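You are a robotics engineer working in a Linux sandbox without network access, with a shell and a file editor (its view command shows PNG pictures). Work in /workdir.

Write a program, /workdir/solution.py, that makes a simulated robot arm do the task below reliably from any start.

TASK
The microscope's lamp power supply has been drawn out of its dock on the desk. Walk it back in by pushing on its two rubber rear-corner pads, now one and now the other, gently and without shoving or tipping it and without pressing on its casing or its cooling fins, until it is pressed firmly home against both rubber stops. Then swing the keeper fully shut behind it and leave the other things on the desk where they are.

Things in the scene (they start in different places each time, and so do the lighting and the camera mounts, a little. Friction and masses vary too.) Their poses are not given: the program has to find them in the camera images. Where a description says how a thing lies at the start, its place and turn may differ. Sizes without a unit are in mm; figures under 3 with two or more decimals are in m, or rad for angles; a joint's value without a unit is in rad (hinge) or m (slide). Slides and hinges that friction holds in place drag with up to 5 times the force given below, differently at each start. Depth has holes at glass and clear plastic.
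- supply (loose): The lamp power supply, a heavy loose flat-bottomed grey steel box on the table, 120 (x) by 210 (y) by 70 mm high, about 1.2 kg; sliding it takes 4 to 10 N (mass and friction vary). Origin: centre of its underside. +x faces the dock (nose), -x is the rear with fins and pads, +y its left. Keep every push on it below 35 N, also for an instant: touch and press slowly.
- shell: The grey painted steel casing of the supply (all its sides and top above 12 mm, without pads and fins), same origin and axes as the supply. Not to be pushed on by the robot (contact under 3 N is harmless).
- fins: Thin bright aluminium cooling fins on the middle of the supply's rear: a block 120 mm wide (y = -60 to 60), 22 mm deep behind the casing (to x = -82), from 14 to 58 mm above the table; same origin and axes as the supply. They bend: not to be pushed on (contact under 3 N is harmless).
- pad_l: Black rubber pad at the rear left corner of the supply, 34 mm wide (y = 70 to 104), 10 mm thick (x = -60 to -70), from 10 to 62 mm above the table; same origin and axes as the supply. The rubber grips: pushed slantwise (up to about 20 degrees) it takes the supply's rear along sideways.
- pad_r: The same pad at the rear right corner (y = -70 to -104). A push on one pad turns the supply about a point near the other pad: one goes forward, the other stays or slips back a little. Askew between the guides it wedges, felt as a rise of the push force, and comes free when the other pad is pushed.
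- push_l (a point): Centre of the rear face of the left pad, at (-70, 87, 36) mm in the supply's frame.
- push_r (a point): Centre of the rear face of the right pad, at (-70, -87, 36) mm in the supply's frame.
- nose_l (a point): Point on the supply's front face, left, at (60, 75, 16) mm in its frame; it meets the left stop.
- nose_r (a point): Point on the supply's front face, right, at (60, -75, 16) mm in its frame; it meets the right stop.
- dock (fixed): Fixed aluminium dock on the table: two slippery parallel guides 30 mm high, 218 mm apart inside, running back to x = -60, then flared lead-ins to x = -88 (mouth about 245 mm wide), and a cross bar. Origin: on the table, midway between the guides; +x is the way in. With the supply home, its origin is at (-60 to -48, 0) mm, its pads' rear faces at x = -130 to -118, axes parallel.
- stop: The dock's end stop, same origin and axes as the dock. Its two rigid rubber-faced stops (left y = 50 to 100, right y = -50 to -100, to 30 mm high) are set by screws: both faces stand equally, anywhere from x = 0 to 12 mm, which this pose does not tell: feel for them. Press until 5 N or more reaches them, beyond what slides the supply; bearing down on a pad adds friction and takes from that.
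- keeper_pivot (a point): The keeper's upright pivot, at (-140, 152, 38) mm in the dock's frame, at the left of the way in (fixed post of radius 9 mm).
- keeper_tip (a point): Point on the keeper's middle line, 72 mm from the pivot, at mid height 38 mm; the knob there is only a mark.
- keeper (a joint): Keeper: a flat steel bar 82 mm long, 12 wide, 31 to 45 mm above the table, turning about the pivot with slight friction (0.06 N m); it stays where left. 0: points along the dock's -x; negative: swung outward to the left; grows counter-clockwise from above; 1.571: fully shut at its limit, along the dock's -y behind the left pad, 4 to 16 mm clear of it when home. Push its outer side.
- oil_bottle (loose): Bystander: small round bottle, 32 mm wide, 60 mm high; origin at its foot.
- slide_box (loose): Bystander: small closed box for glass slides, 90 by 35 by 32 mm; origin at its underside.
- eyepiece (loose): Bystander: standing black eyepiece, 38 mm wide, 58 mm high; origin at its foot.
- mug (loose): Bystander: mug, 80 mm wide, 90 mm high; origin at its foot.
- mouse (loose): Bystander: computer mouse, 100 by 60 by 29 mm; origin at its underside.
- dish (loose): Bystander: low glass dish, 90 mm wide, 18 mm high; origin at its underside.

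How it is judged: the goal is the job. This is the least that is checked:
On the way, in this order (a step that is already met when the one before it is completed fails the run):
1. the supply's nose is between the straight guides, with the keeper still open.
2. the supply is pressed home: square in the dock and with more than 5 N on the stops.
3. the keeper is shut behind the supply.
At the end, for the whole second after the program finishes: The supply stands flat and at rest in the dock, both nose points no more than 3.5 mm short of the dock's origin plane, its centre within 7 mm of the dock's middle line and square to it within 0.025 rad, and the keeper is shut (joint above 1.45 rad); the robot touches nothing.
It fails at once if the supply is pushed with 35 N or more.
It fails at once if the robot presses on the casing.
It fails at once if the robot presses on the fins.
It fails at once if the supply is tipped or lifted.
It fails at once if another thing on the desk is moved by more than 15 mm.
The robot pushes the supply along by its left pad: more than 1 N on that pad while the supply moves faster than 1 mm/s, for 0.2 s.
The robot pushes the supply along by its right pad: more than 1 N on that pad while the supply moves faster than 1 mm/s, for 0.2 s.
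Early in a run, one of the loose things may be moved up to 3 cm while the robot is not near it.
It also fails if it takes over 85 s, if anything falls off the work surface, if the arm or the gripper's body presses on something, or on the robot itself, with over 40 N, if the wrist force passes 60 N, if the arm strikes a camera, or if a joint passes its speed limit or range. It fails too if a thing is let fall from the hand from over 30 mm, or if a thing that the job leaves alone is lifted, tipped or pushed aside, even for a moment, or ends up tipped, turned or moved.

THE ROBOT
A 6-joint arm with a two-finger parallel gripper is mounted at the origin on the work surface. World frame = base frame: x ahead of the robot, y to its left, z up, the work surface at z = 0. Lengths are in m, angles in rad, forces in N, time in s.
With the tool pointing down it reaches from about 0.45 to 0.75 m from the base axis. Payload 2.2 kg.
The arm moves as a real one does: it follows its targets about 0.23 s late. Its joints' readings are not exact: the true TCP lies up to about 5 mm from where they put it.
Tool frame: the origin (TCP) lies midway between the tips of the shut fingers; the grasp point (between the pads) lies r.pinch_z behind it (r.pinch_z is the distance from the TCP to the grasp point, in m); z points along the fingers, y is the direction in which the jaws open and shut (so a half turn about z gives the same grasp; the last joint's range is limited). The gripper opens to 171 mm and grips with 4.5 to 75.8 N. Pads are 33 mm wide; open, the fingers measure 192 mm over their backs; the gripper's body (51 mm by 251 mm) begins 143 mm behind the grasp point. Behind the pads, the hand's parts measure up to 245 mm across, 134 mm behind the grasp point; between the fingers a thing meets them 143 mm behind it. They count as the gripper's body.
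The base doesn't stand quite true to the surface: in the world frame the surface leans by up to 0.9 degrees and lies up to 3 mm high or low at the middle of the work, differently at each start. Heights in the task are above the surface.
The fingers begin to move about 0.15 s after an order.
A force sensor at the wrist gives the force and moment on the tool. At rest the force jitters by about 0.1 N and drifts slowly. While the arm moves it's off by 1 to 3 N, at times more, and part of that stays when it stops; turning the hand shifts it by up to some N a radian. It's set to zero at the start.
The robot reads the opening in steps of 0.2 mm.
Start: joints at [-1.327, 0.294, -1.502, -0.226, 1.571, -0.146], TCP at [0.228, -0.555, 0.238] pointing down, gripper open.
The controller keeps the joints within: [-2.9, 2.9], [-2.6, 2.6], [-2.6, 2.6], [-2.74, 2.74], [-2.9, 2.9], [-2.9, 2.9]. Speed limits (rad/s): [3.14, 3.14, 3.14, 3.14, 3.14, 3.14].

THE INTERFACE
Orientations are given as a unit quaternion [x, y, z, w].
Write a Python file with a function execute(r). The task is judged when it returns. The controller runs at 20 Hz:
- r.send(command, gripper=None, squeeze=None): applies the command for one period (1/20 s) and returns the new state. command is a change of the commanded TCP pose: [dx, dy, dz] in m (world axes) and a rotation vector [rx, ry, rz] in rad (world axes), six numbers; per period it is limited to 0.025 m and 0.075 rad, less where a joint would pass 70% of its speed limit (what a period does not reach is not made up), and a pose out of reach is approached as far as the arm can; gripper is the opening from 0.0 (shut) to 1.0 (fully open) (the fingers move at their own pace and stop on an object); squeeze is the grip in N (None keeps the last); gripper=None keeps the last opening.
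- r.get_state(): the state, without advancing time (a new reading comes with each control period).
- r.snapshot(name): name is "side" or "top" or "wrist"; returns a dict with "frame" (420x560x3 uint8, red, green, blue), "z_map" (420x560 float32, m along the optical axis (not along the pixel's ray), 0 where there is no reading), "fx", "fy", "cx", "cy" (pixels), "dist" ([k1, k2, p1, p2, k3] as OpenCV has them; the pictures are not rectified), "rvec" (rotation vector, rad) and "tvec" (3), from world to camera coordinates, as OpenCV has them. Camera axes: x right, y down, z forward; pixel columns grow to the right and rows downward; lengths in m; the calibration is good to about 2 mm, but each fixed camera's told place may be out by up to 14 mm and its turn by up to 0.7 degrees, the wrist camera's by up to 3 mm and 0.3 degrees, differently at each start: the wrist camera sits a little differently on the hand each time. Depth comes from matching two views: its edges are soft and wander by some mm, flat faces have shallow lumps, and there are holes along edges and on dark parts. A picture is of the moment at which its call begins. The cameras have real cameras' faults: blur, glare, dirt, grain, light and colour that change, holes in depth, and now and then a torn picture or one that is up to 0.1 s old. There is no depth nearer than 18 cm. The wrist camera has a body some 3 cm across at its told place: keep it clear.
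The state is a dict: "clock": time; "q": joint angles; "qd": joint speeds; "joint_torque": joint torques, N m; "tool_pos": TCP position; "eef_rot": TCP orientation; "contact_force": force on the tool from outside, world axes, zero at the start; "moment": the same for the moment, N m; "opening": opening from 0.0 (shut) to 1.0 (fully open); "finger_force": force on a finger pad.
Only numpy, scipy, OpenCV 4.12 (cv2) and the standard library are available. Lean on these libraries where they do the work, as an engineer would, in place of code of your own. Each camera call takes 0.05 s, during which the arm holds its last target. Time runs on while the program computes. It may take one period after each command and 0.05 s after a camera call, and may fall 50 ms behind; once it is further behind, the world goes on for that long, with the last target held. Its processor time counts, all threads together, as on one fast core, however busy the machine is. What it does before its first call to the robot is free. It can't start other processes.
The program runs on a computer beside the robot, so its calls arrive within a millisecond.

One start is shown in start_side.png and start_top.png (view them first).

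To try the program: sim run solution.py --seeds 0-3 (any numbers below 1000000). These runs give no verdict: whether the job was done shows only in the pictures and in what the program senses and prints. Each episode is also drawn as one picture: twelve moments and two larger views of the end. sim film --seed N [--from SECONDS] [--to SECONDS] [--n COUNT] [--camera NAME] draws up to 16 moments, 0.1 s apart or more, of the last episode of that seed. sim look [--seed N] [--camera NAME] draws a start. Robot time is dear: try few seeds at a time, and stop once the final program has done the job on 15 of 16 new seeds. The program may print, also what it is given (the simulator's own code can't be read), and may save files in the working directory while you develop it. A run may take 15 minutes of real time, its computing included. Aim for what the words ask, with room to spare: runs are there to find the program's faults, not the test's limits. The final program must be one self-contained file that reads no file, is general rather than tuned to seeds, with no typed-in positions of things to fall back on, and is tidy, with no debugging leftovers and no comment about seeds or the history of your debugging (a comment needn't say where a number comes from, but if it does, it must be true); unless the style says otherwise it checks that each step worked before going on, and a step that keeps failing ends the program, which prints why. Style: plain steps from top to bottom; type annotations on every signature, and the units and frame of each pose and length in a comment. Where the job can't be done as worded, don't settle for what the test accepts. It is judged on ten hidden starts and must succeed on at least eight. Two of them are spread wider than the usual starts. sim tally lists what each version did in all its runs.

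View /workdir/start_side.png

View /workdir/start_top.png

```bash
cd /workdir; ls -la; sim --help; sim run --help; sim look --help; sim film --help; nproc; python3 -V
```

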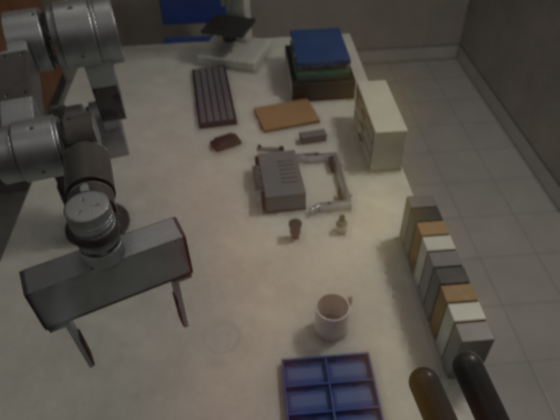

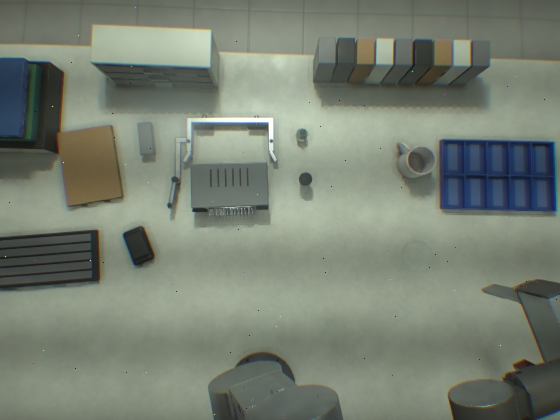

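```text
total 424
drwxr-xr-x  3 agent agent   4096 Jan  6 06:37 .
drwxr-xr-x 23 root  root    4096 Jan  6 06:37 ..
drwxr-xr-x  2 agent agent   4096 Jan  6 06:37 pics
-rw-r--r--  1 agent agent 200199 Jan  1  1970 start_side.png
-rw-r--r--  1 agent agent 220372 Jan  1  1970 start_top.png
usage: sim [-h] {run,look,film,tally} ...

positional arguments:
  {run,look,film,tally}

options:
  -h, --help            show this help message and exit
usage: sim run [-h] [--seeds SEEDS] [--film] program

positional arguments:
  program

options:
  -h, --help     show this help message and exit
  --seeds SEEDS
  --film
usage: sim look [-h] [--seed SEED] [--camera CAMERA]

options:
  -h, --help       show this help message and exit
  --seed SEED
  --camera CAMERA
usage: sim film [-h] [--seed SEED] [--from START] [--to STOP] [--n N]
                [--camera CAMERA]

options:
  -h, --help       show this help message and exit
  --seed SEED
  --from START
  --to STOP
  --n N
  --camera CAMERA
4
Python 3.13.15
```

```bash
cd /workdir; for s in 0 1 2 3 4 5; do sim look --seed $s --camera top; done; sim look --seed 0 --camera wrist; sim look --seed 0; ls pics; python3 -c "import cv2, scipy, numpy; print(cv2.__version__, scipy.__version__, numpy.__version__)"; python3 -c "import matplotlib"
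```

```bash
cd /workdir; mkdir -p dev data; cat > dev/probe0.py <<'E'
import numpy as np, pickle, time, os
def execute(r):
    s=r.get_state(); print(s, r.pinch_z, [a for a in dir(r) if not a.startswith('_')])
    d={n:r.snapshot(n) for n in ('top','side','wrist')}
    for n in d: print(n,{k:v for k,v in d[n].items() if k not in('frame','z_map')})
    d['state']=s
    pickle.dump(d,open('/workdir/data/p0_%d.pkl'%(time.time()*1000),'wb'))
E
sim run dev/probe0.py --seeds 0; ls data pics
```

```text
picture: /workdir/pics/look_1.png
picture: /workdir/pics/look_2.png
picture: /workdir/pics/look_3.png
picture: /workdir/pics/look_4.png
picture: /workdir/pics/look_5.png
picture: /workdir/pics/look_6.png
picture: /workdir/pics/look_7.png
picture: /workdir/pics/look_8.png
look_1.png
look_2.png
look_3.png
look_4.png
look_5.png
look_6.png
look_7.png
look_8.png
4.12.0 1.16.1 2.3.5
Traceback (most recent call last):
  File "<string>", line 1, in <module>
    import matplotlib
ModuleNotFoundError: No module named 'matplotlib'
```

```text
seed 0: ran (1.45 s)
  peaks (forces smoothed over 0.04 s; joint_speed as a share of its limit): {'wrist_N': 0.3, 'joint_speed': 0.0}
  printed:
    {'clock': 0.0, 'q': array([-1.32731857,  0.30204238, -1.5123932 , -0.22019616,  1.57087883,
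           -0.14630938]), 'qd': array([-3.13838923e-03,  4.61305772e-03, -6.71749989e-03,  4.54290217e-03,
           -2.37799299e-03, -5.40794930e-05]), 'joint_torque': array([-2.19929979e-01, -4.29603429e+01,  2.77532209e+01, -6.36949213e+00,
           -3.68777102e-02,  5.65305931e-03]), 'tool_pos': array([ 0.22646641, -0.54882649,  0.22766054]), 'eef_rot': array([ 0.8306025 , -0.55674239, -0.00865322, -0.00790645]), 'contact_force': array([0., 0., 0.]), 'moment': array([-6.61931944e-05, -9.31359392e-04,  5.63388982e-04]), 'finger_force': 0.0, 'opening': 0.9999124956247814} 0.0115 ['Unreachable', 'get_state', 'pinch_z', 'send', 'snapshot']
    top {'fx': 418.5125, 'fy': 418.5125, 'cx': 283.0, 'cy': 186.04999999999998, 'dist': array([ 0.16, -0.22,  0.  ,  0.  ,  0.  ]), 'rvec': array([ 2.15633901, -2.18532843,  0.09399922]), 'tvec': array([-0.03714857,  0.55106007,  1.1502132 ])}
    side {'fx': 529.9583333333334, 'fy': 529.4683333333334, 'cx': 280.16499999999996, 'cy': 204.73999999999998, 'dist': array([0., 0., 0., 0., 0.]), 'rvec': array([ 2.30852598, -0.04514123,  0.01956836]), 'tvec': array([-0.5390445 ,  0.02838708,  1.56214908])}
    wrist {'fx': 397.78375, 'fy': 397.78375, 'cx': 282.99125000000004, 'cy': 214.26, 'dist': array([0.1122, 0.    , 0.    , 0.    , 0.    ]), 'rvec': array([-0.59714061,  3.01450116,  0.3800598 ]), 'tvec': array([-0.02225651,  0.54389891,  0.61750634])}
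1 run
data:
p0_1799217472095.pkl

pics:
look_1.png
look_2.png
look_3.png
look_4.png
look_5.png
look_6.png
look_7.png
look_8.png
```

```bash
cd /workdir; python3 -c "
import cv2,numpy as np
ims=[cv2.imread(f'pics/look_{i}.png') for i in range(1,9)]
print([i.shape for i in ims])
ims=[cv2.resize(i,(560,420)) for i in ims]
ims.append(ims[0]*0)
cv2.imwrite('data/m.png',np.vstack([np.hstack(ims[i:i+3]) for i in (0,3,6)]))"
```

View /workdir/data/m.png

```text
[(420, 560, 3), (420, 560, 3), (420, 560, 3), (420, 560, 3), (420, 560, 3), (420, 560, 3), (420, 560, 3), (420, 560, 3)]
```

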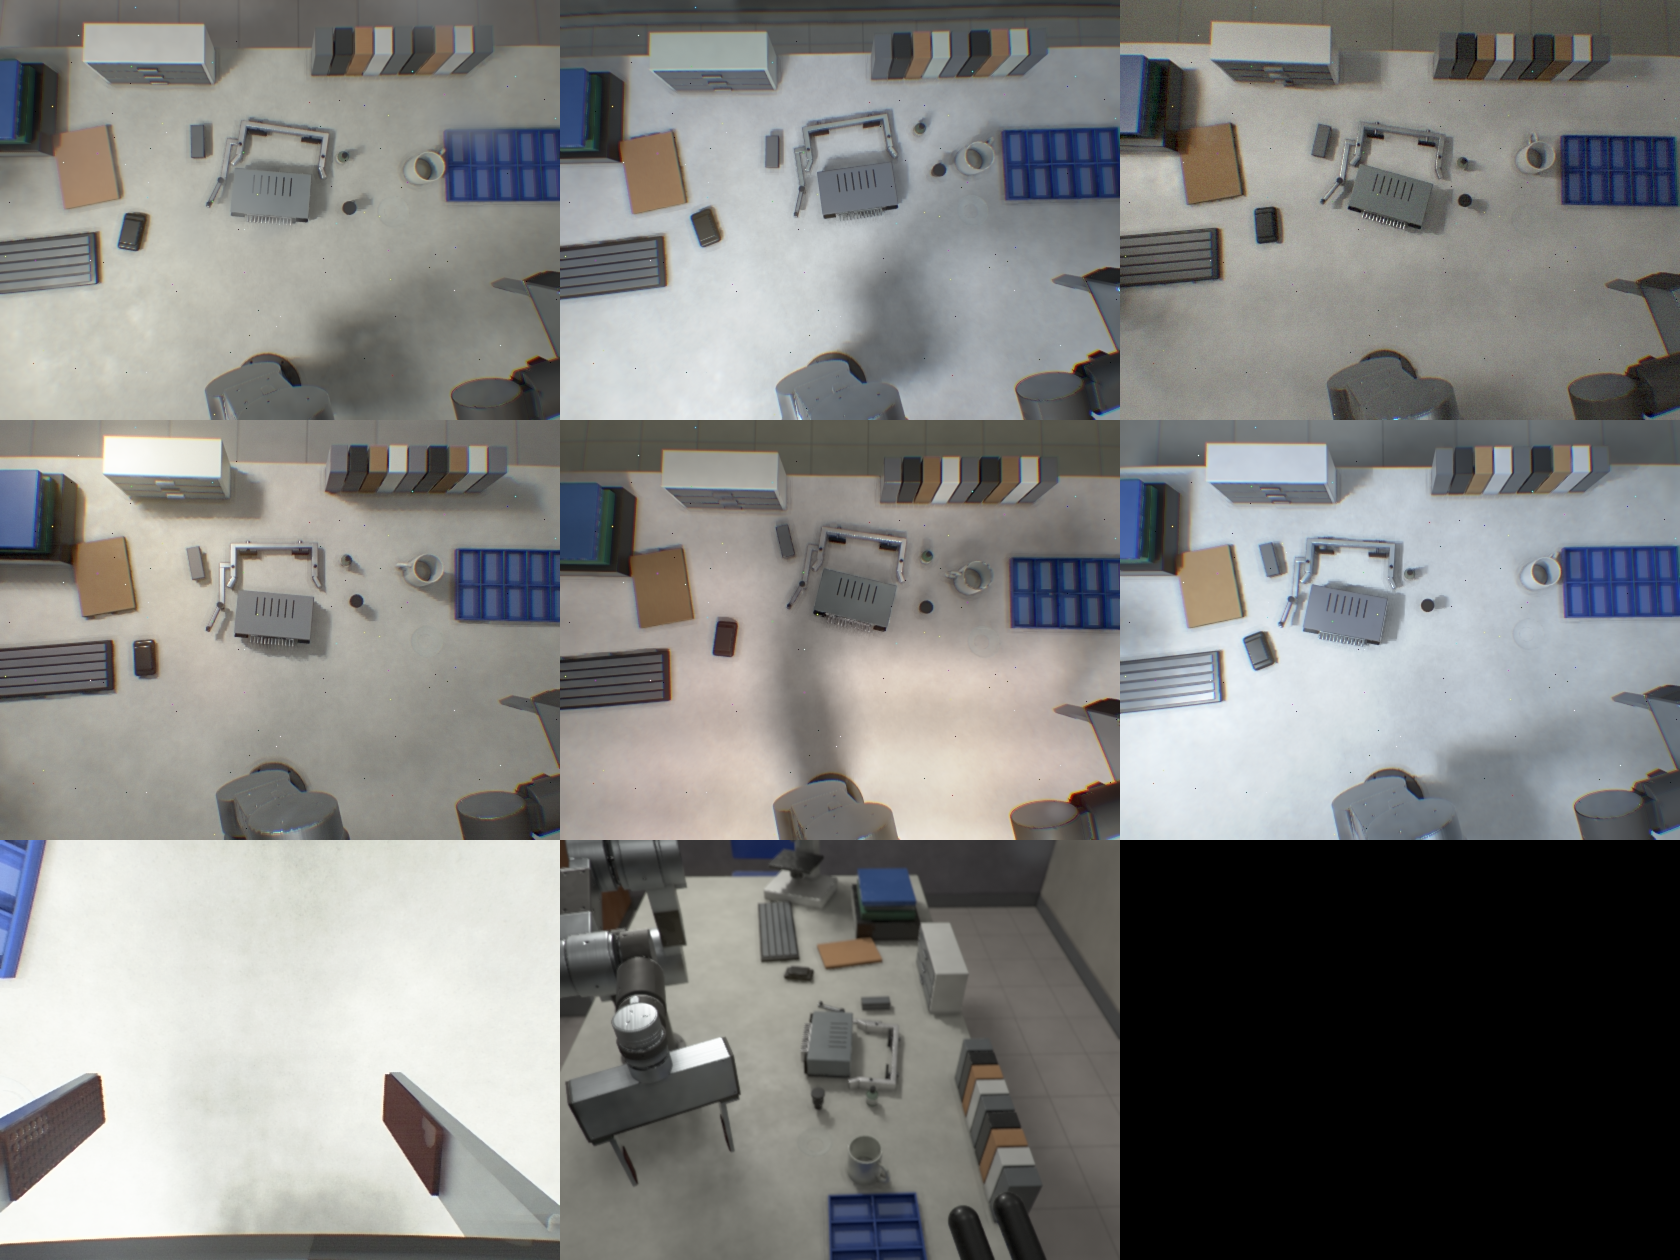

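```bash
cd /workdir; cat > dev/util.py <<'E'
import numpy as np, cv2, pickle, glob
from scipy.spatial.transform import Rotation as Rot
def cloud(s):
    K=np.array([[s['fx'],0,s['cx']],[0,s['fy'],s['cy']],[0,0,1]])
    h,w=s['z_map'].shape
    uv=np.stack(np.meshgrid(np.arange(w),np.arange(h)),-1).reshape(-1,1,2).astype(np.float32)
    n=cv2.undistortPoints(uv,K,np.array(s['dist'])).reshape(h,w,2)
    z=s['z_map']; P=np.dstack([n*z[...,None],z])
    R=cv2.Rodrigues(np.array(s['rvec']))[0]
    return (P-s['tvec'])@R, z>0
def hm(s,lo=-0.01,hi=0.09):
    P,ok=cloud(s)
    im=cv2.applyColorMap(np.clip((P[...,2]-lo)/(hi-lo)*255,0,255).astype(np.uint8),cv2.COLORMAP_TURBO); im[~ok]=0
    return im
E
python3 -c "
import sys; sys.path.insert(0,'dev')
from util import *
d=pickle.load(open(glob.glob('data/p0*')[0],'rb'))
st=d['state'];Rt=Rot.from_quat(st['eef_rot']).as_matrix()
for n in ('top','side','wrist'):
    s=d[n];R=cv2.Rodrigues(s['rvec'])[0];c=-R.T@s['tvec'];print(n,c)
print(Rt.T@(c-st['tool_pos']), Rt.T@R.T)
cv2.imwrite('data/m.png',np.vstack([np.hstack([d[n]['frame'][...,::-1] for n in ('top','side','wrist')]),np.hstack([hm(d[n]) for n in ('top','side','wrist')])]))
P,ok=cloud(d['top']);print(P[190,272],P[128,288],P[218,270])
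"
```

View /workdir/data/m.png

```text
top [ 0.44150181 -0.05114982  1.19603406]
side [ 0.49465375 -1.15665904  1.07198044]
wrist [ 0.23685115 -0.63768818  0.46356313]
[ 0.08065032  0.02333176 -0.23791895] [[ 9.37787667e-04 -9.74350744e-01 -2.25032773e-01]
 [ 9.99999555e-01  8.90999998e-04  3.09469322e-04]
 [-1.01027464e-04 -2.25032963e-01  9.74351146e-01]]
[ 0.53530554 -0.01520875  0.07900979] [ 0.71398524 -0.06078281  0.03280285] [ 0.46167293 -0.00692827  0.02061485]
```

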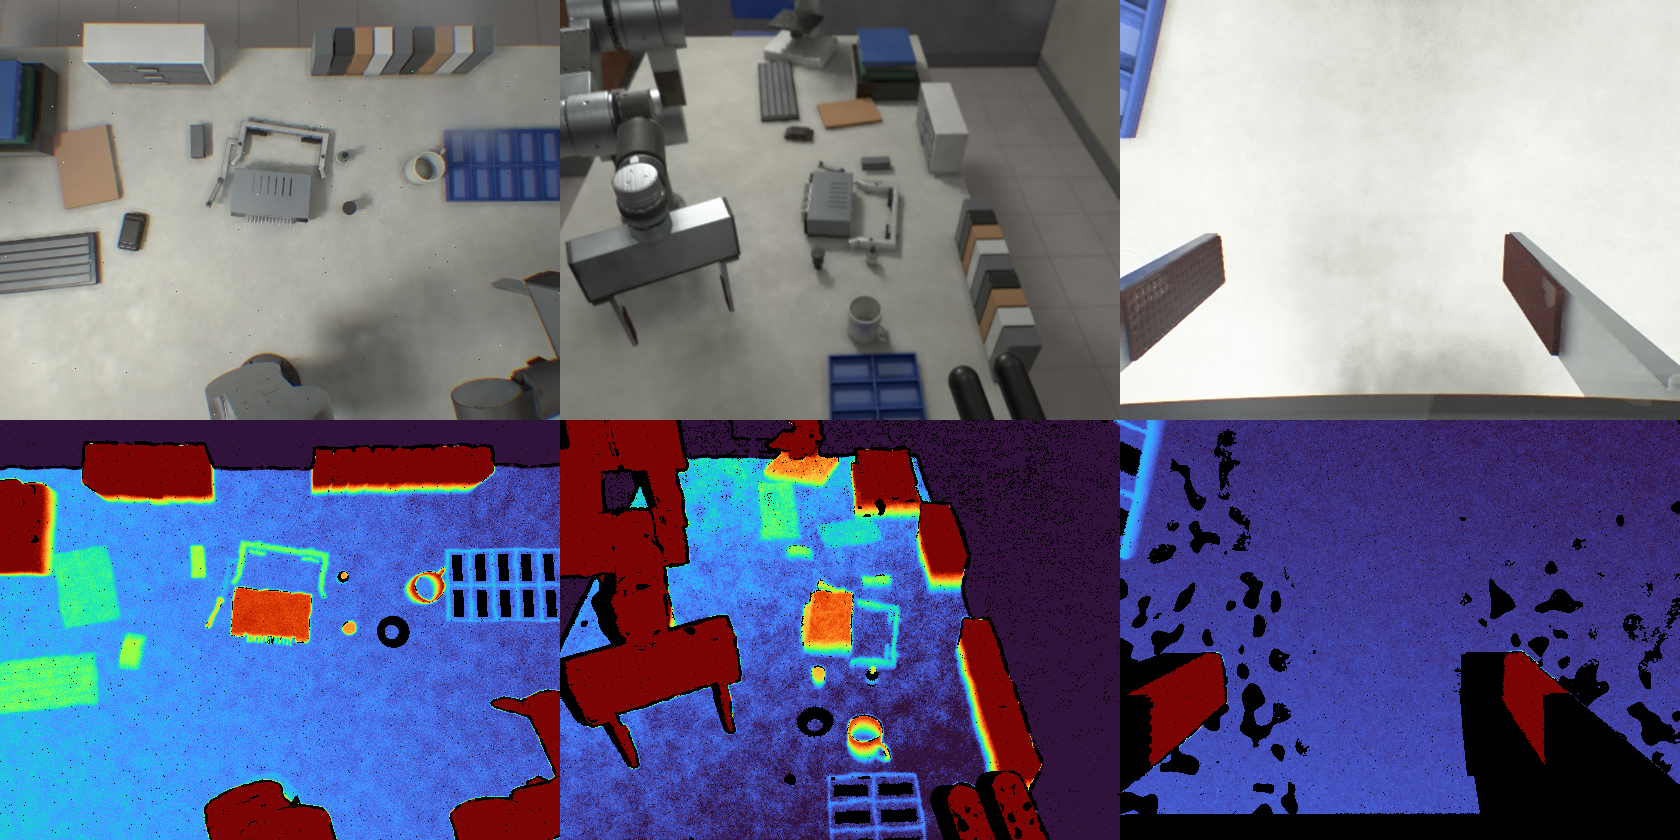

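```bash
cd /workdir; cat > dev/probe1.py <<'E'
import numpy as np, pickle, time, cv2
from scipy.spatial.transform import Rotation as Rot
def cloud(s):
    K=np.array([[s['fx'],0,s['cx']],[0,s['fy'],s['cy']],[0,0,1]])
    h,w=s['z_map'].shape
    uv=np.stack(np.meshgrid(np.arange(w),np.arange(h)),-1).reshape(-1,1,2).astype(np.float32)
    n=cv2.undistortPoints(uv,K,np.array(s['dist'])).reshape(h,w,2)
    z=s['z_map']; P=np.dstack([n*z[...,None],z])
    R=cv2.Rodrigues(np.array(s['rvec']))[0]
    return (P-s['tvec'])@R, z>0
def down(y): return Rot.from_euler('z',y)*Rot.from_euler('x',np.pi)
def execute(r):
    log=[];D={}
    s=r.get_state()
    for i in range(6): s=r.send(np.zeros(6)); log.append((s,None))
    cur=[s['tool_pos'].copy(),Rot.from_quat(s['eef_rot'])]
    def go(p,R,T,hold=12,g=None):
        p0,R0=cur; n=int(T*20); rv=(R*R0.inv()).as_rotvec(); pr=0
        for i in range(1,n+1):
            u=i/n; u=u*u*(3-2*u)
            log.append((r.send(np.r_[(p-p0)*(u-pr),rv*(u-pr)],gripper=g),p0+(p-p0)*u)); pr=u
        cur[:]=[np.array(p),R]
        for i in range(hold): log.append((r.send(np.zeros(6)),np.array(p)))
        s=log[-1][0]; print(s['clock'],p.round(4),(s['tool_pos']-p).round(4),(Rot.from_quat(s['eef_rot'])*R.inv()).as_rotvec().round(4),s['q'].round(2),s['contact_force'].round(2))
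    def snap(k,names=('wrist',)):
        D[k]={n:r.snapshot(n) for n in names}; D[k]['state']=r.get_state()
    snap('start',('top','side'))
    P,ok=cloud(D['start']['top'])
    m=ok&(P[...,0]>.3)&(P[...,0]<.8)&(abs(P[...,1])<.35)
    A=np.c_[P[m][:,:2],np.ones(m.sum())];z=P[m][:,2];w=abs(z-np.median(z))<.015
    for t in(.01,.006,.005): c=np.linalg.lstsq(A[w],z[w],rcond=None)[0]; w=abs(A@c-z)<t
    H=P[...,2]-P[...,:2]@c[:2]-c[2]
    n,lab,st,_=cv2.connectedComponentsWithStats((m&(H>.06)&(H<.08)).astype(np.uint8))
    k=1+np.argmax(st[1:,4]); (cx,cy),(a,b),an=cv2.minAreaRect(P[lab==k][:,:2].astype(np.float32))
    yaw=(np.radians(an)+np.pi/4)%(np.pi/2)-np.pi/4
    print(cx,cy,a,b,yaw,c)
    e=np.array([np.cos(yaw),np.sin(yaw),0]);C=np.array([cx,cy,0])
    go(C+0.03*e+[0,0.023,.26],down(yaw),3); snap('v1',('wrist','top','side'))
    go(C+0.07*e+[0,0.04,.16],down(yaw),1.2); snap('v2')
    go(C-0.03*e+[0,0.04,.16],down(yaw),1.2); snap('v3')
    go(C-0.125*e+[0,0,.11],down(yaw),1.2); snap('v4')
    go(C-0.125*e+[0,0,.035],down(yaw),1.2); snap('v5',('wrist','top','side'))
    go(C-0.125*e+[0,0,.035],down(yaw+.08),0.5)
    go(C-0.125*e+[0,0,.035],down(yaw),0.5,hold=40,g=0.0); snap('v6',('wrist','top','side'))
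    D['log']=log
    pickle.dump(D,open('/workdir/data/p1_%d.pkl'%(time.time()*1000),'wb'))
E
sim run dev/probe1.py --seeds 0-2; ls data pics
```

```text
seed 0: ran (16.75 s, 0.05 s of it while the program computed)
  peaks (forces smoothed over 0.04 s; joint_speed as a share of its limit): {'wrist_N': 1.0, 'joint_speed': 0.21}
  printed:
    0.5268737077713013 -0.012673035264015198 0.2070206105709076 0.12509408593177795 -0.09524582585781172 [-0.00325559  0.01010998  0.00768743]
    4.0 [0.5567 0.0075 0.26  ] [ 0.0014 -0.0064  0.0108] [-0.0058 -0.0226 -0.0005] [-0.15  0.12 -1.62 -0.19  1.57 -0.06] [-8.17 -2.79 -0.56]
    5.95 [0.5966 0.0207 0.16  ] [ 0.0016 -0.0062  0.0111] [-0.0057 -0.0231 -0.    ] [-0.12  0.35 -1.7  -0.5   1.57 -0.03] [-7.58 -2.96 -0.2 ]
    7.8 [0.497  0.0302 0.16  ] [ 0.0016 -0.0062  0.0107] [-0.0058 -0.0224 -0.0001] [-0.13  0.06 -2.07 -0.57  1.57 -0.03] [-7.36 -2.65 -0.28]
    9.65 [ 0.4024 -0.0008  0.11  ] [ 0.0017 -0.0061  0.0109] [-0.0057 -0.0227  0.0001] [-0.23 -0.14 -2.47 -0.78  1.57 -0.14] [-7.66 -3.19 -0.06]
    11.5 [ 0.4024 -0.0008  0.035 ] [ 0.0018 -0.0062  0.0111] [-0.0058 -0.0233 -0.0001] [-0.24  0.21 -2.58 -1.24  1.57 -0.14] [-7.96 -2.81 -0.66]
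    12.75 [ 0.4024 -0.0008  0.035 ] [ 0.0014 -0.0061  0.0107] [-0.0038 -0.0227 -0.0002] [-0.24  0.21 -2.58 -1.24  1.57 -0.22] [-8.36 -3.43 -0.  ]
    15.25 [ 0.4024 -0.0008  0.035 ] [ 0.0015 -0.0061  0.0108] [-0.0057 -0.0227 -0.    ] [-0.24  0.21 -2.58 -1.24  1.57 -0.14] [-7.88 -2.79  0.01]
seed 1: ran (16.7 s)
  peaks (forces smoothed over 0.04 s; joint_speed as a share of its limit): {'wrist_N': 0.84, 'joint_speed': 0.19}
  printed:
    0.5231750011444092 -0.05964798480272293 0.12753057479858398 0.2103109508752823 0.11735879308041797 [-0.01636777  0.00853035  0.0022248 ]
    4.0 [ 0.553  -0.0331  0.26  ] [ 0.0014 -0.0057  0.0063] [-0.0005 -0.0158 -0.0003] [-0.23  0.12 -1.63 -0.19  1.57 -0.35] [1.64 6.57 0.05]
    5.95 [ 0.5927 -0.0115  0.16  ] [ 0.0016 -0.0055  0.0067] [-0.0005 -0.0162  0.0001] [-0.18  0.35 -1.71 -0.5   1.57 -0.29] [1.39 6.49 0.01]
    7.8 [ 0.4934 -0.0232  0.16  ] [ 0.0016 -0.0055  0.0062] [-0.0004 -0.0156  0.0002] [-0.24  0.06 -2.08 -0.58  1.57 -0.35] [1.65 6.35 0.66]
    9.65 [ 0.399  -0.0743  0.11  ] [ 0.0017 -0.0054  0.0064] [-0.0005 -0.0159  0.0004] [-0.42 -0.11 -2.45 -0.79  1.58 -0.53] [1.91 6.37 0.2 ]
    11.5 [ 0.399  -0.0743  0.035 ] [ 0.0017 -0.0056  0.0066] [-0.0007 -0.0164  0.    ] [-0.42  0.23 -2.56 -1.23  1.58 -0.53] [1.75 6.36 0.14]
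    12.75 [ 0.399  -0.0743  0.035 ] [ 0.0012 -0.0054  0.0061] [ 0.001  -0.0151  0.    ] [-0.42  0.23 -2.56 -1.23  1.58 -0.62] [1.42 6.67 0.36]
    15.25 [ 0.399  -0.0743  0.035 ] [ 0.0015 -0.0055  0.0064] [-0.0005 -0.0158  0.0002] [-0.42  0.23 -2.56 -1.23  1.58 -0.53] [1.83 6.61 0.06]
seed 2: ran (16.7 s)
  peaks (forces smoothed over 0.04 s; joint_speed as a share of its limit): {'wrist_N': 1.01, 'joint_speed': 0.21}
  printed:
    0.5225124955177307 -0.006444528698921204 0.20760983228683472 0.12746605277061462 -0.22953479171867563 [0.00689496 0.01236786 0.00706119]
    4.0 [0.5517 0.0097 0.26  ] [ 0.0013 -0.0064  0.0108] [-0.0087 -0.0215 -0.0005] [-0.15  0.11 -1.63 -0.19  1.57  0.08] [-0.05  1.83  0.32]
    5.95 [0.5907 0.0176 0.16  ] [ 0.0015 -0.0061  0.0111] [-0.0087 -0.022  -0.0001] [-0.13  0.33 -1.72 -0.51  1.56  0.1 ] [-0.37  1.82  0.17]
    7.8 [0.4933 0.0404 0.16  ] [ 0.0016 -0.0062  0.0106] [-0.0086 -0.0214 -0.0002] [-0.1   0.05 -2.08 -0.57  1.56  0.13] [-0.06  1.64  0.19]
    9.65 [0.4008 0.022  0.11  ] [ 0.0016 -0.0061  0.0108] [-0.0087 -0.0217 -0.    ] [-0.18 -0.14 -2.47 -0.78  1.57  0.05] [0.04 1.54 0.22]
    11.5 [0.4008 0.022  0.035 ] [ 0.0017 -0.0062  0.011 ] [-0.0088 -0.0222 -0.0002] [-0.18  0.2  -2.58 -1.24  1.57  0.05] [-0.3   1.5   0.29]
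    12.75 [0.4008 0.022  0.035 ] [ 0.0014 -0.0061  0.0107] [-0.0069 -0.0221 -0.0002] [-0.18  0.2  -2.58 -1.24  1.57 -0.03] [0.06 1.88 0.13]
    15.25 [0.4008 0.022  0.035 ] [ 0.0014 -0.0061  0.0107] [-0.0086 -0.0213 -0.    ] [-0.18  0.2  -2.58 -1.24  1.57  0.05] [ 0.07  1.74 -0.07]
seed 0 drawn, picture: /workdir/pics/film_4_0.png
seed 1 drawn, picture: /workdir/pics/film_4_1.png
seed 2 drawn, picture: /workdir/pics/film_4_2.png
3 run
data:
m.png
p0_1799217472095.pkl
p1_1799217602926.pkl
p1_1799217603174.pkl
p1_1799217603985.pkl

pics:
film_4_0.png
film_4_1.png
film_4_2.png
look_1.png
look_2.png
look_3.png
look_4.png
look_5.png
look_6.png
look_7.png
look_8.png
```

```bash
cd /workdir; python3 -c "
import sys; sys.path.insert(0,'dev')
from util import *
np.set_printoptions(precision=4,suppress=True,linewidth=200)
fs=sorted(glob.glob('data/p1*'))
d=pickle.load(open(fs[0],'rb'))
for s,p in d['log'][:130:2]: print(round(s['clock'],2),s['tool_pos'],None if p is None else s['tool_pos']-p,s['contact_force'].round(2),s['moment'].round(2))
for s,p in d['log'][-55::3]: print(s['clock'],s['opening'])
ks=['v1','v2','v3','v4','v5','v6']
for j,f in enumerate(fs):
  d=pickle.load(open(f,'rb'))
  a=[d[k]['wrist']['frame'][...,::-1] for k in ks];b=[hm(d[k]['wrist']) for k in ks]
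  cv2.imwrite(f'data/m{j}.png',np.vstack([np.hstack(a[:3]),np.hstack(b[:3]),np.hstack(a[3:]),np.hstack(b[3:])]))
"
```

View /workdir/data/m0.png

View /workdir/pics/film_4_0.png

```text
0.05 [ 0.2264 -0.5487  0.2275] None [-0.01 -0.02 -0.21] [ 0.    0.01 -0.01]
0.15 [ 0.2265 -0.5489  0.2278] None [0.09 0.1  0.28] [-0.01 -0.    0.01]
0.25 [ 0.2265 -0.5488  0.2276] None [-0.06 -0.12 -0.16] [ 0. -0.  0.]
0.45 [ 0.2265 -0.5488  0.2276] [-0.0003 -0.0004 -0.0002] [ 0.19 -0.09  0.22] [ 0.01 -0.01  0.02]
0.55 [ 0.2265 -0.5488  0.2277] [-0.0024 -0.004  -0.0003] [-0.04 -0.37 -0.27] [-0.01 -0.01  0.01]
0.65 [ 0.2271 -0.5489  0.2294] [-0.0059 -0.0109  0.001 ] [-0.69  0.36 -0.73] [-0.03  0.04  0.  ]
0.75 [ 0.23   -0.548   0.2344] [-0.0089 -0.0201  0.0054] [-1.42 -1.29  1.19] [-0.05  0.04 -0.  ]
0.85 [ 0.2342 -0.5422  0.2368] [-0.0123 -0.0272  0.0071] [-0.44 -1.49  0.24] [-0.04  0.03 -0.  ]
0.95 [ 0.2401 -0.5331  0.2383] [-0.0156 -0.0335  0.0077] [-1.25 -1.51 -0.84] [-0.02  0.05 -0.01]
1.05 [ 0.2477 -0.5212  0.2399] [-0.0186 -0.0394  0.0082] [-0.95 -0.29  0.35] [ 0.01  0.06 -0.  ]
1.15 [ 0.2567 -0.5064  0.2411] [-0.0214 -0.0445  0.0083] [-0.37 -0.2  -0.19] [-0.02  0.07 -0.01]
1.25 [ 0.267  -0.4893  0.2422] [-0.024  -0.0491  0.0082] [-1.77 -0.09 -0.24] [ 0.01  0.08 -0.01]
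1.35 [ 0.2786 -0.47    0.2436] [-0.0262 -0.0532  0.0082] [-2.23  1.03 -2.11] [0.01 0.08 0.01]
1.45 [ 0.2914 -0.4488  0.2451] [-0.0282 -0.0567  0.0083] [-2.03 -1.78 -0.18] [0.01 0.1  0.  ]
1.55 [ 0.3051 -0.4261  0.2467] [-0.0297 -0.0598  0.0084] [-2.49  0.86  0.19] [ 0.02  0.1  -0.  ]
1.65 [ 0.3199 -0.4023  0.2487] [-0.0308 -0.0627  0.0088] [-2.27  0.8   1.75] [0.   0.11 0.  ]
1.75 [ 0.3351 -0.3768  0.2503] [-0.0318 -0.0646  0.0088] [-2.9   1.02 -0.64] [0.02 0.13 0.01]
1.85 [ 0.3509 -0.3505  0.2519] [-0.0325 -0.0659  0.0088] [-2.27 -0.48 -1.  ] [0.02 0.15 0.  ]
1.95 [ 0.367  -0.3236  0.2535] [-0.0329 -0.0668  0.0088] [-1.55 -0.49 -0.95] [ 0.03  0.16 -0.  ]
2.05 [ 0.3833 -0.2962  0.2551] [-0.033  -0.067   0.0089] [-2.06 -0.02  0.11] [0.03 0.17 0.03]
2.15 [ 0.3997 -0.2686  0.2568] [-0.0329 -0.0668  0.0089] [-5.51  0.58 -1.09] [0.04 0.19 0.02]
2.25 [ 0.4159 -0.241   0.2582] [-0.0325 -0.0659  0.0088] [-3.9  -0.8   1.64] [0.   0.18 0.02]
2.35 [ 0.4313 -0.2132  0.259 ] [-0.0324 -0.0639  0.0081] [-5.44 -0.43 -1.33] [0.   0.27 0.03]
2.45 [ 0.4474 -0.1867  0.2614] [-0.0309 -0.0622  0.0091] [-5.83  0.31 -0.64] [0.01 0.23 0.02]
2.55 [ 0.4625 -0.1608  0.2628] [-0.0297 -0.0596  0.0091] [-6.28 -1.09 -0.33] [0.02 0.25 0.03]
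2.65 [ 0.477  -0.136   0.2641] [-0.0281 -0.0566  0.0092] [-5.49 -1.38  0.08] [0.01 0.25 0.03]
2.75 [ 0.4907 -0.1125  0.2654] [-0.0262 -0.053   0.0093] [-5.46  0.11 -2.03] [0.   0.25 0.04]
2.85 [ 0.5035 -0.0905  0.2666] [-0.024  -0.0488  0.0094] [-6.16 -2.88  0.73] [-0.    0.26  0.05]
2.95 [ 0.5153 -0.0703  0.2676] [-0.0214 -0.044   0.0096] [-6.05 -1.65  0.39] [-0.    0.28  0.07]
3.05 [ 0.5258 -0.0521  0.2685] [-0.0185 -0.0386  0.0097] [-7.48 -3.18  1.17] [-0.01  0.27  0.05]
3.15 [ 0.535  -0.0362  0.2693] [-0.0152 -0.0328  0.0099] [-6.78 -1.97 -0.75] [-0.02  0.28  0.06]
3.25 [ 0.5428 -0.023   0.2699] [-0.0115 -0.0265  0.0101] [-7.18 -2.53  0.23] [-0.01  0.27  0.06]
3.35 [ 0.5492 -0.013   0.2702] [-0.0072 -0.02    0.0103] [-7.73 -3.49  0.09] [-0.    0.29  0.07]
3.45 [ 0.5536 -0.0059  0.2702] [-0.0031 -0.0133  0.0102] [-7.73 -2.4   0.26] [-0.    0.28  0.05]
3.55 [ 0.5561 -0.0019  0.2703] [-0.0006 -0.0093  0.0103] [-7.21 -3.06 -0.74] [-0.02  0.3   0.05]
3.65 [ 0.5572 -0.0002  0.2706] [ 0.0005 -0.0077  0.0106] [-7.97 -2.83 -0.54] [-0.06  0.31  0.06]
3.75 [0.5578 0.0005 0.2708] [ 0.001  -0.007   0.0108] [-7.71 -2.89 -0.68] [-0.07  0.32  0.06]
3.85 [0.558  0.0008 0.2708] [ 0.0012 -0.0067  0.0108] [-7.83 -2.96 -0.36] [-0.06  0.32  0.06]
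3.95 [0.5581 0.001  0.2708] [ 0.0014 -0.0065  0.0108] [-7.82 -2.88 -0.49] [-0.07  0.33  0.06]
4.2 [0.5582 0.0012 0.2707] [ 0.0013 -0.0063  0.0113] [-7.89 -2.93 -0.22] [-0.07  0.32  0.06]
4.3 [0.5582 0.0013 0.2707] [-0.0002 -0.0067  0.015 ] [-7.92 -3.01 -0.03] [-0.07  0.33  0.06]
4.4 [0.5592 0.0015 0.2701] [-0.002  -0.0075  0.0213] [-8.58 -2.69  0.26] [-0.06  0.33  0.05]
4.5 [0.5612 0.0019 0.2669] [-0.0038 -0.0083  0.0275] [-7.75 -2.87  0.22] [-0.06  0.33  0.07]
4.6 [0.5632 0.0028 0.2595] [-0.0062 -0.0088  0.0312] [-7.47 -2.47 -0.  ] [-0.06  0.34  0.06]
4.7 [0.5665 0.004  0.2504] [-0.0077 -0.0092  0.0342] [-8.35 -3.85  0.33] [-0.07  0.32  0.06]
4.8 [0.5706 0.0054 0.2398] [-0.0085 -0.0095  0.036 ] [-8.24 -3.41 -0.64] [-0.05  0.33  0.07]
4.9 [0.5751 0.007  0.228 ] [-0.0088 -0.0095  0.0364] [-7.21 -3.56  0.33] [-0.07  0.31  0.05]
5.0 [0.5798 0.0085 0.2158] [-0.0086 -0.0094  0.0352] [-6.97 -3.57  0.01] [-0.06  0.31  0.05]
5.1 [0.5843 0.0101 0.2037] [-0.0078 -0.0091  0.0325] [-8.86 -2.72 -1.53] [-0.06  0.3   0.06]
5.2 [0.5884 0.0116 0.1925] [-0.0064 -0.0085  0.0282] [-7.68 -4.1  -1.32] [-0.07  0.29  0.06]
5.3 [0.5919 0.0128 0.1831] [-0.0045 -0.0078  0.0225] [-7.08 -3.32 -1.19] [-0.07  0.31  0.06]
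5.4 [0.5948 0.0137 0.1766] [-0.0018 -0.007   0.0166] [-8.19 -2.16 -1.54] [-0.06  0.29  0.07]
5.5 [0.5965 0.0142 0.1731] [-0.0001 -0.0065  0.0131] [-8.24 -3.24 -0.79] [-0.07  0.3   0.08]
5.6 [0.5976 0.0144 0.1721] [ 0.001  -0.0063  0.0121] [-8.01 -3.14 -0.33] [-0.06  0.32  0.05]
5.7 [0.5982 0.0144 0.1719] [ 0.0016 -0.0062  0.0119] [-8.01 -2.81 -0.12] [-0.06  0.31  0.06]
5.8 [0.5982 0.0145 0.1715] [ 0.0016 -0.0062  0.0115] [-7.77 -2.88 -0.32] [-0.06  0.32  0.06]
5.9 [0.5982 0.0145 0.1712] [ 0.0016 -0.0062  0.0112] [-7.83 -3.04 -0.08] [-0.06  0.32  0.07]
6.05 [0.5981 0.0145 0.171 ] [ 0.0021 -0.0062  0.011 ] [-7.87 -3.04 -0.12] [-0.07  0.32  0.05]
6.15 [0.598  0.0145 0.1708] [ 0.0058 -0.0066  0.0108] [-7.59 -2.99 -0.05] [-0.07  0.3   0.06]
6.25 [0.5963 0.0147 0.1697] [ 0.0109 -0.0071  0.0097] [-7.91 -3.29 -0.35] [-0.07  0.26  0.05]
6.35 [0.5925 0.0152 0.1696] [ 0.0164 -0.0074  0.0096] [-7.54 -3.01  0.18] [-0.07  0.27  0.05]
6.45 [0.5864 0.0159 0.1704] [ 0.0214 -0.0078  0.0104] [-7.37 -2.67 -0.44] [-0.07  0.27  0.06]
6.55 [0.5779 0.0169 0.1709] [ 0.0249 -0.0079  0.0109] [-8.45 -3.9  -0.57] [-0.05  0.29  0.06]
6.65 [0.5676 0.018  0.1712] [ 0.0271 -0.0081  0.0112] [-6.73 -3.27 -0.59] [-0.06  0.29  0.05]
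6.75 [0.5562 0.0191 0.1714] [ 0.0277 -0.0081  0.0114] [-7.44 -3.28  0.03] [-0.06  0.31  0.06]
12.55 0.9999124956247814
12.7 0.9999124956247814
12.85 0.9999124956247814
13.0 0.9544102205110256
13.15 0.8463423171158557
13.3 0.7359992999649982
13.45 0.6245187259362969
13.6 0.5130381519075954
13.75 0.40269513475673785
13.9 0.2912145607280364
14.05 0.179733986699335
14.2 0.06939096954847743
14.35 0.003412670633531677
14.5 0.0022751137556877845
14.65 0.0022751137556877845
14.8 0.0022751137556877845
14.95 0.0022751137556877845
15.1 0.0022751137556877845
15.25 0.0022751137556877845
```

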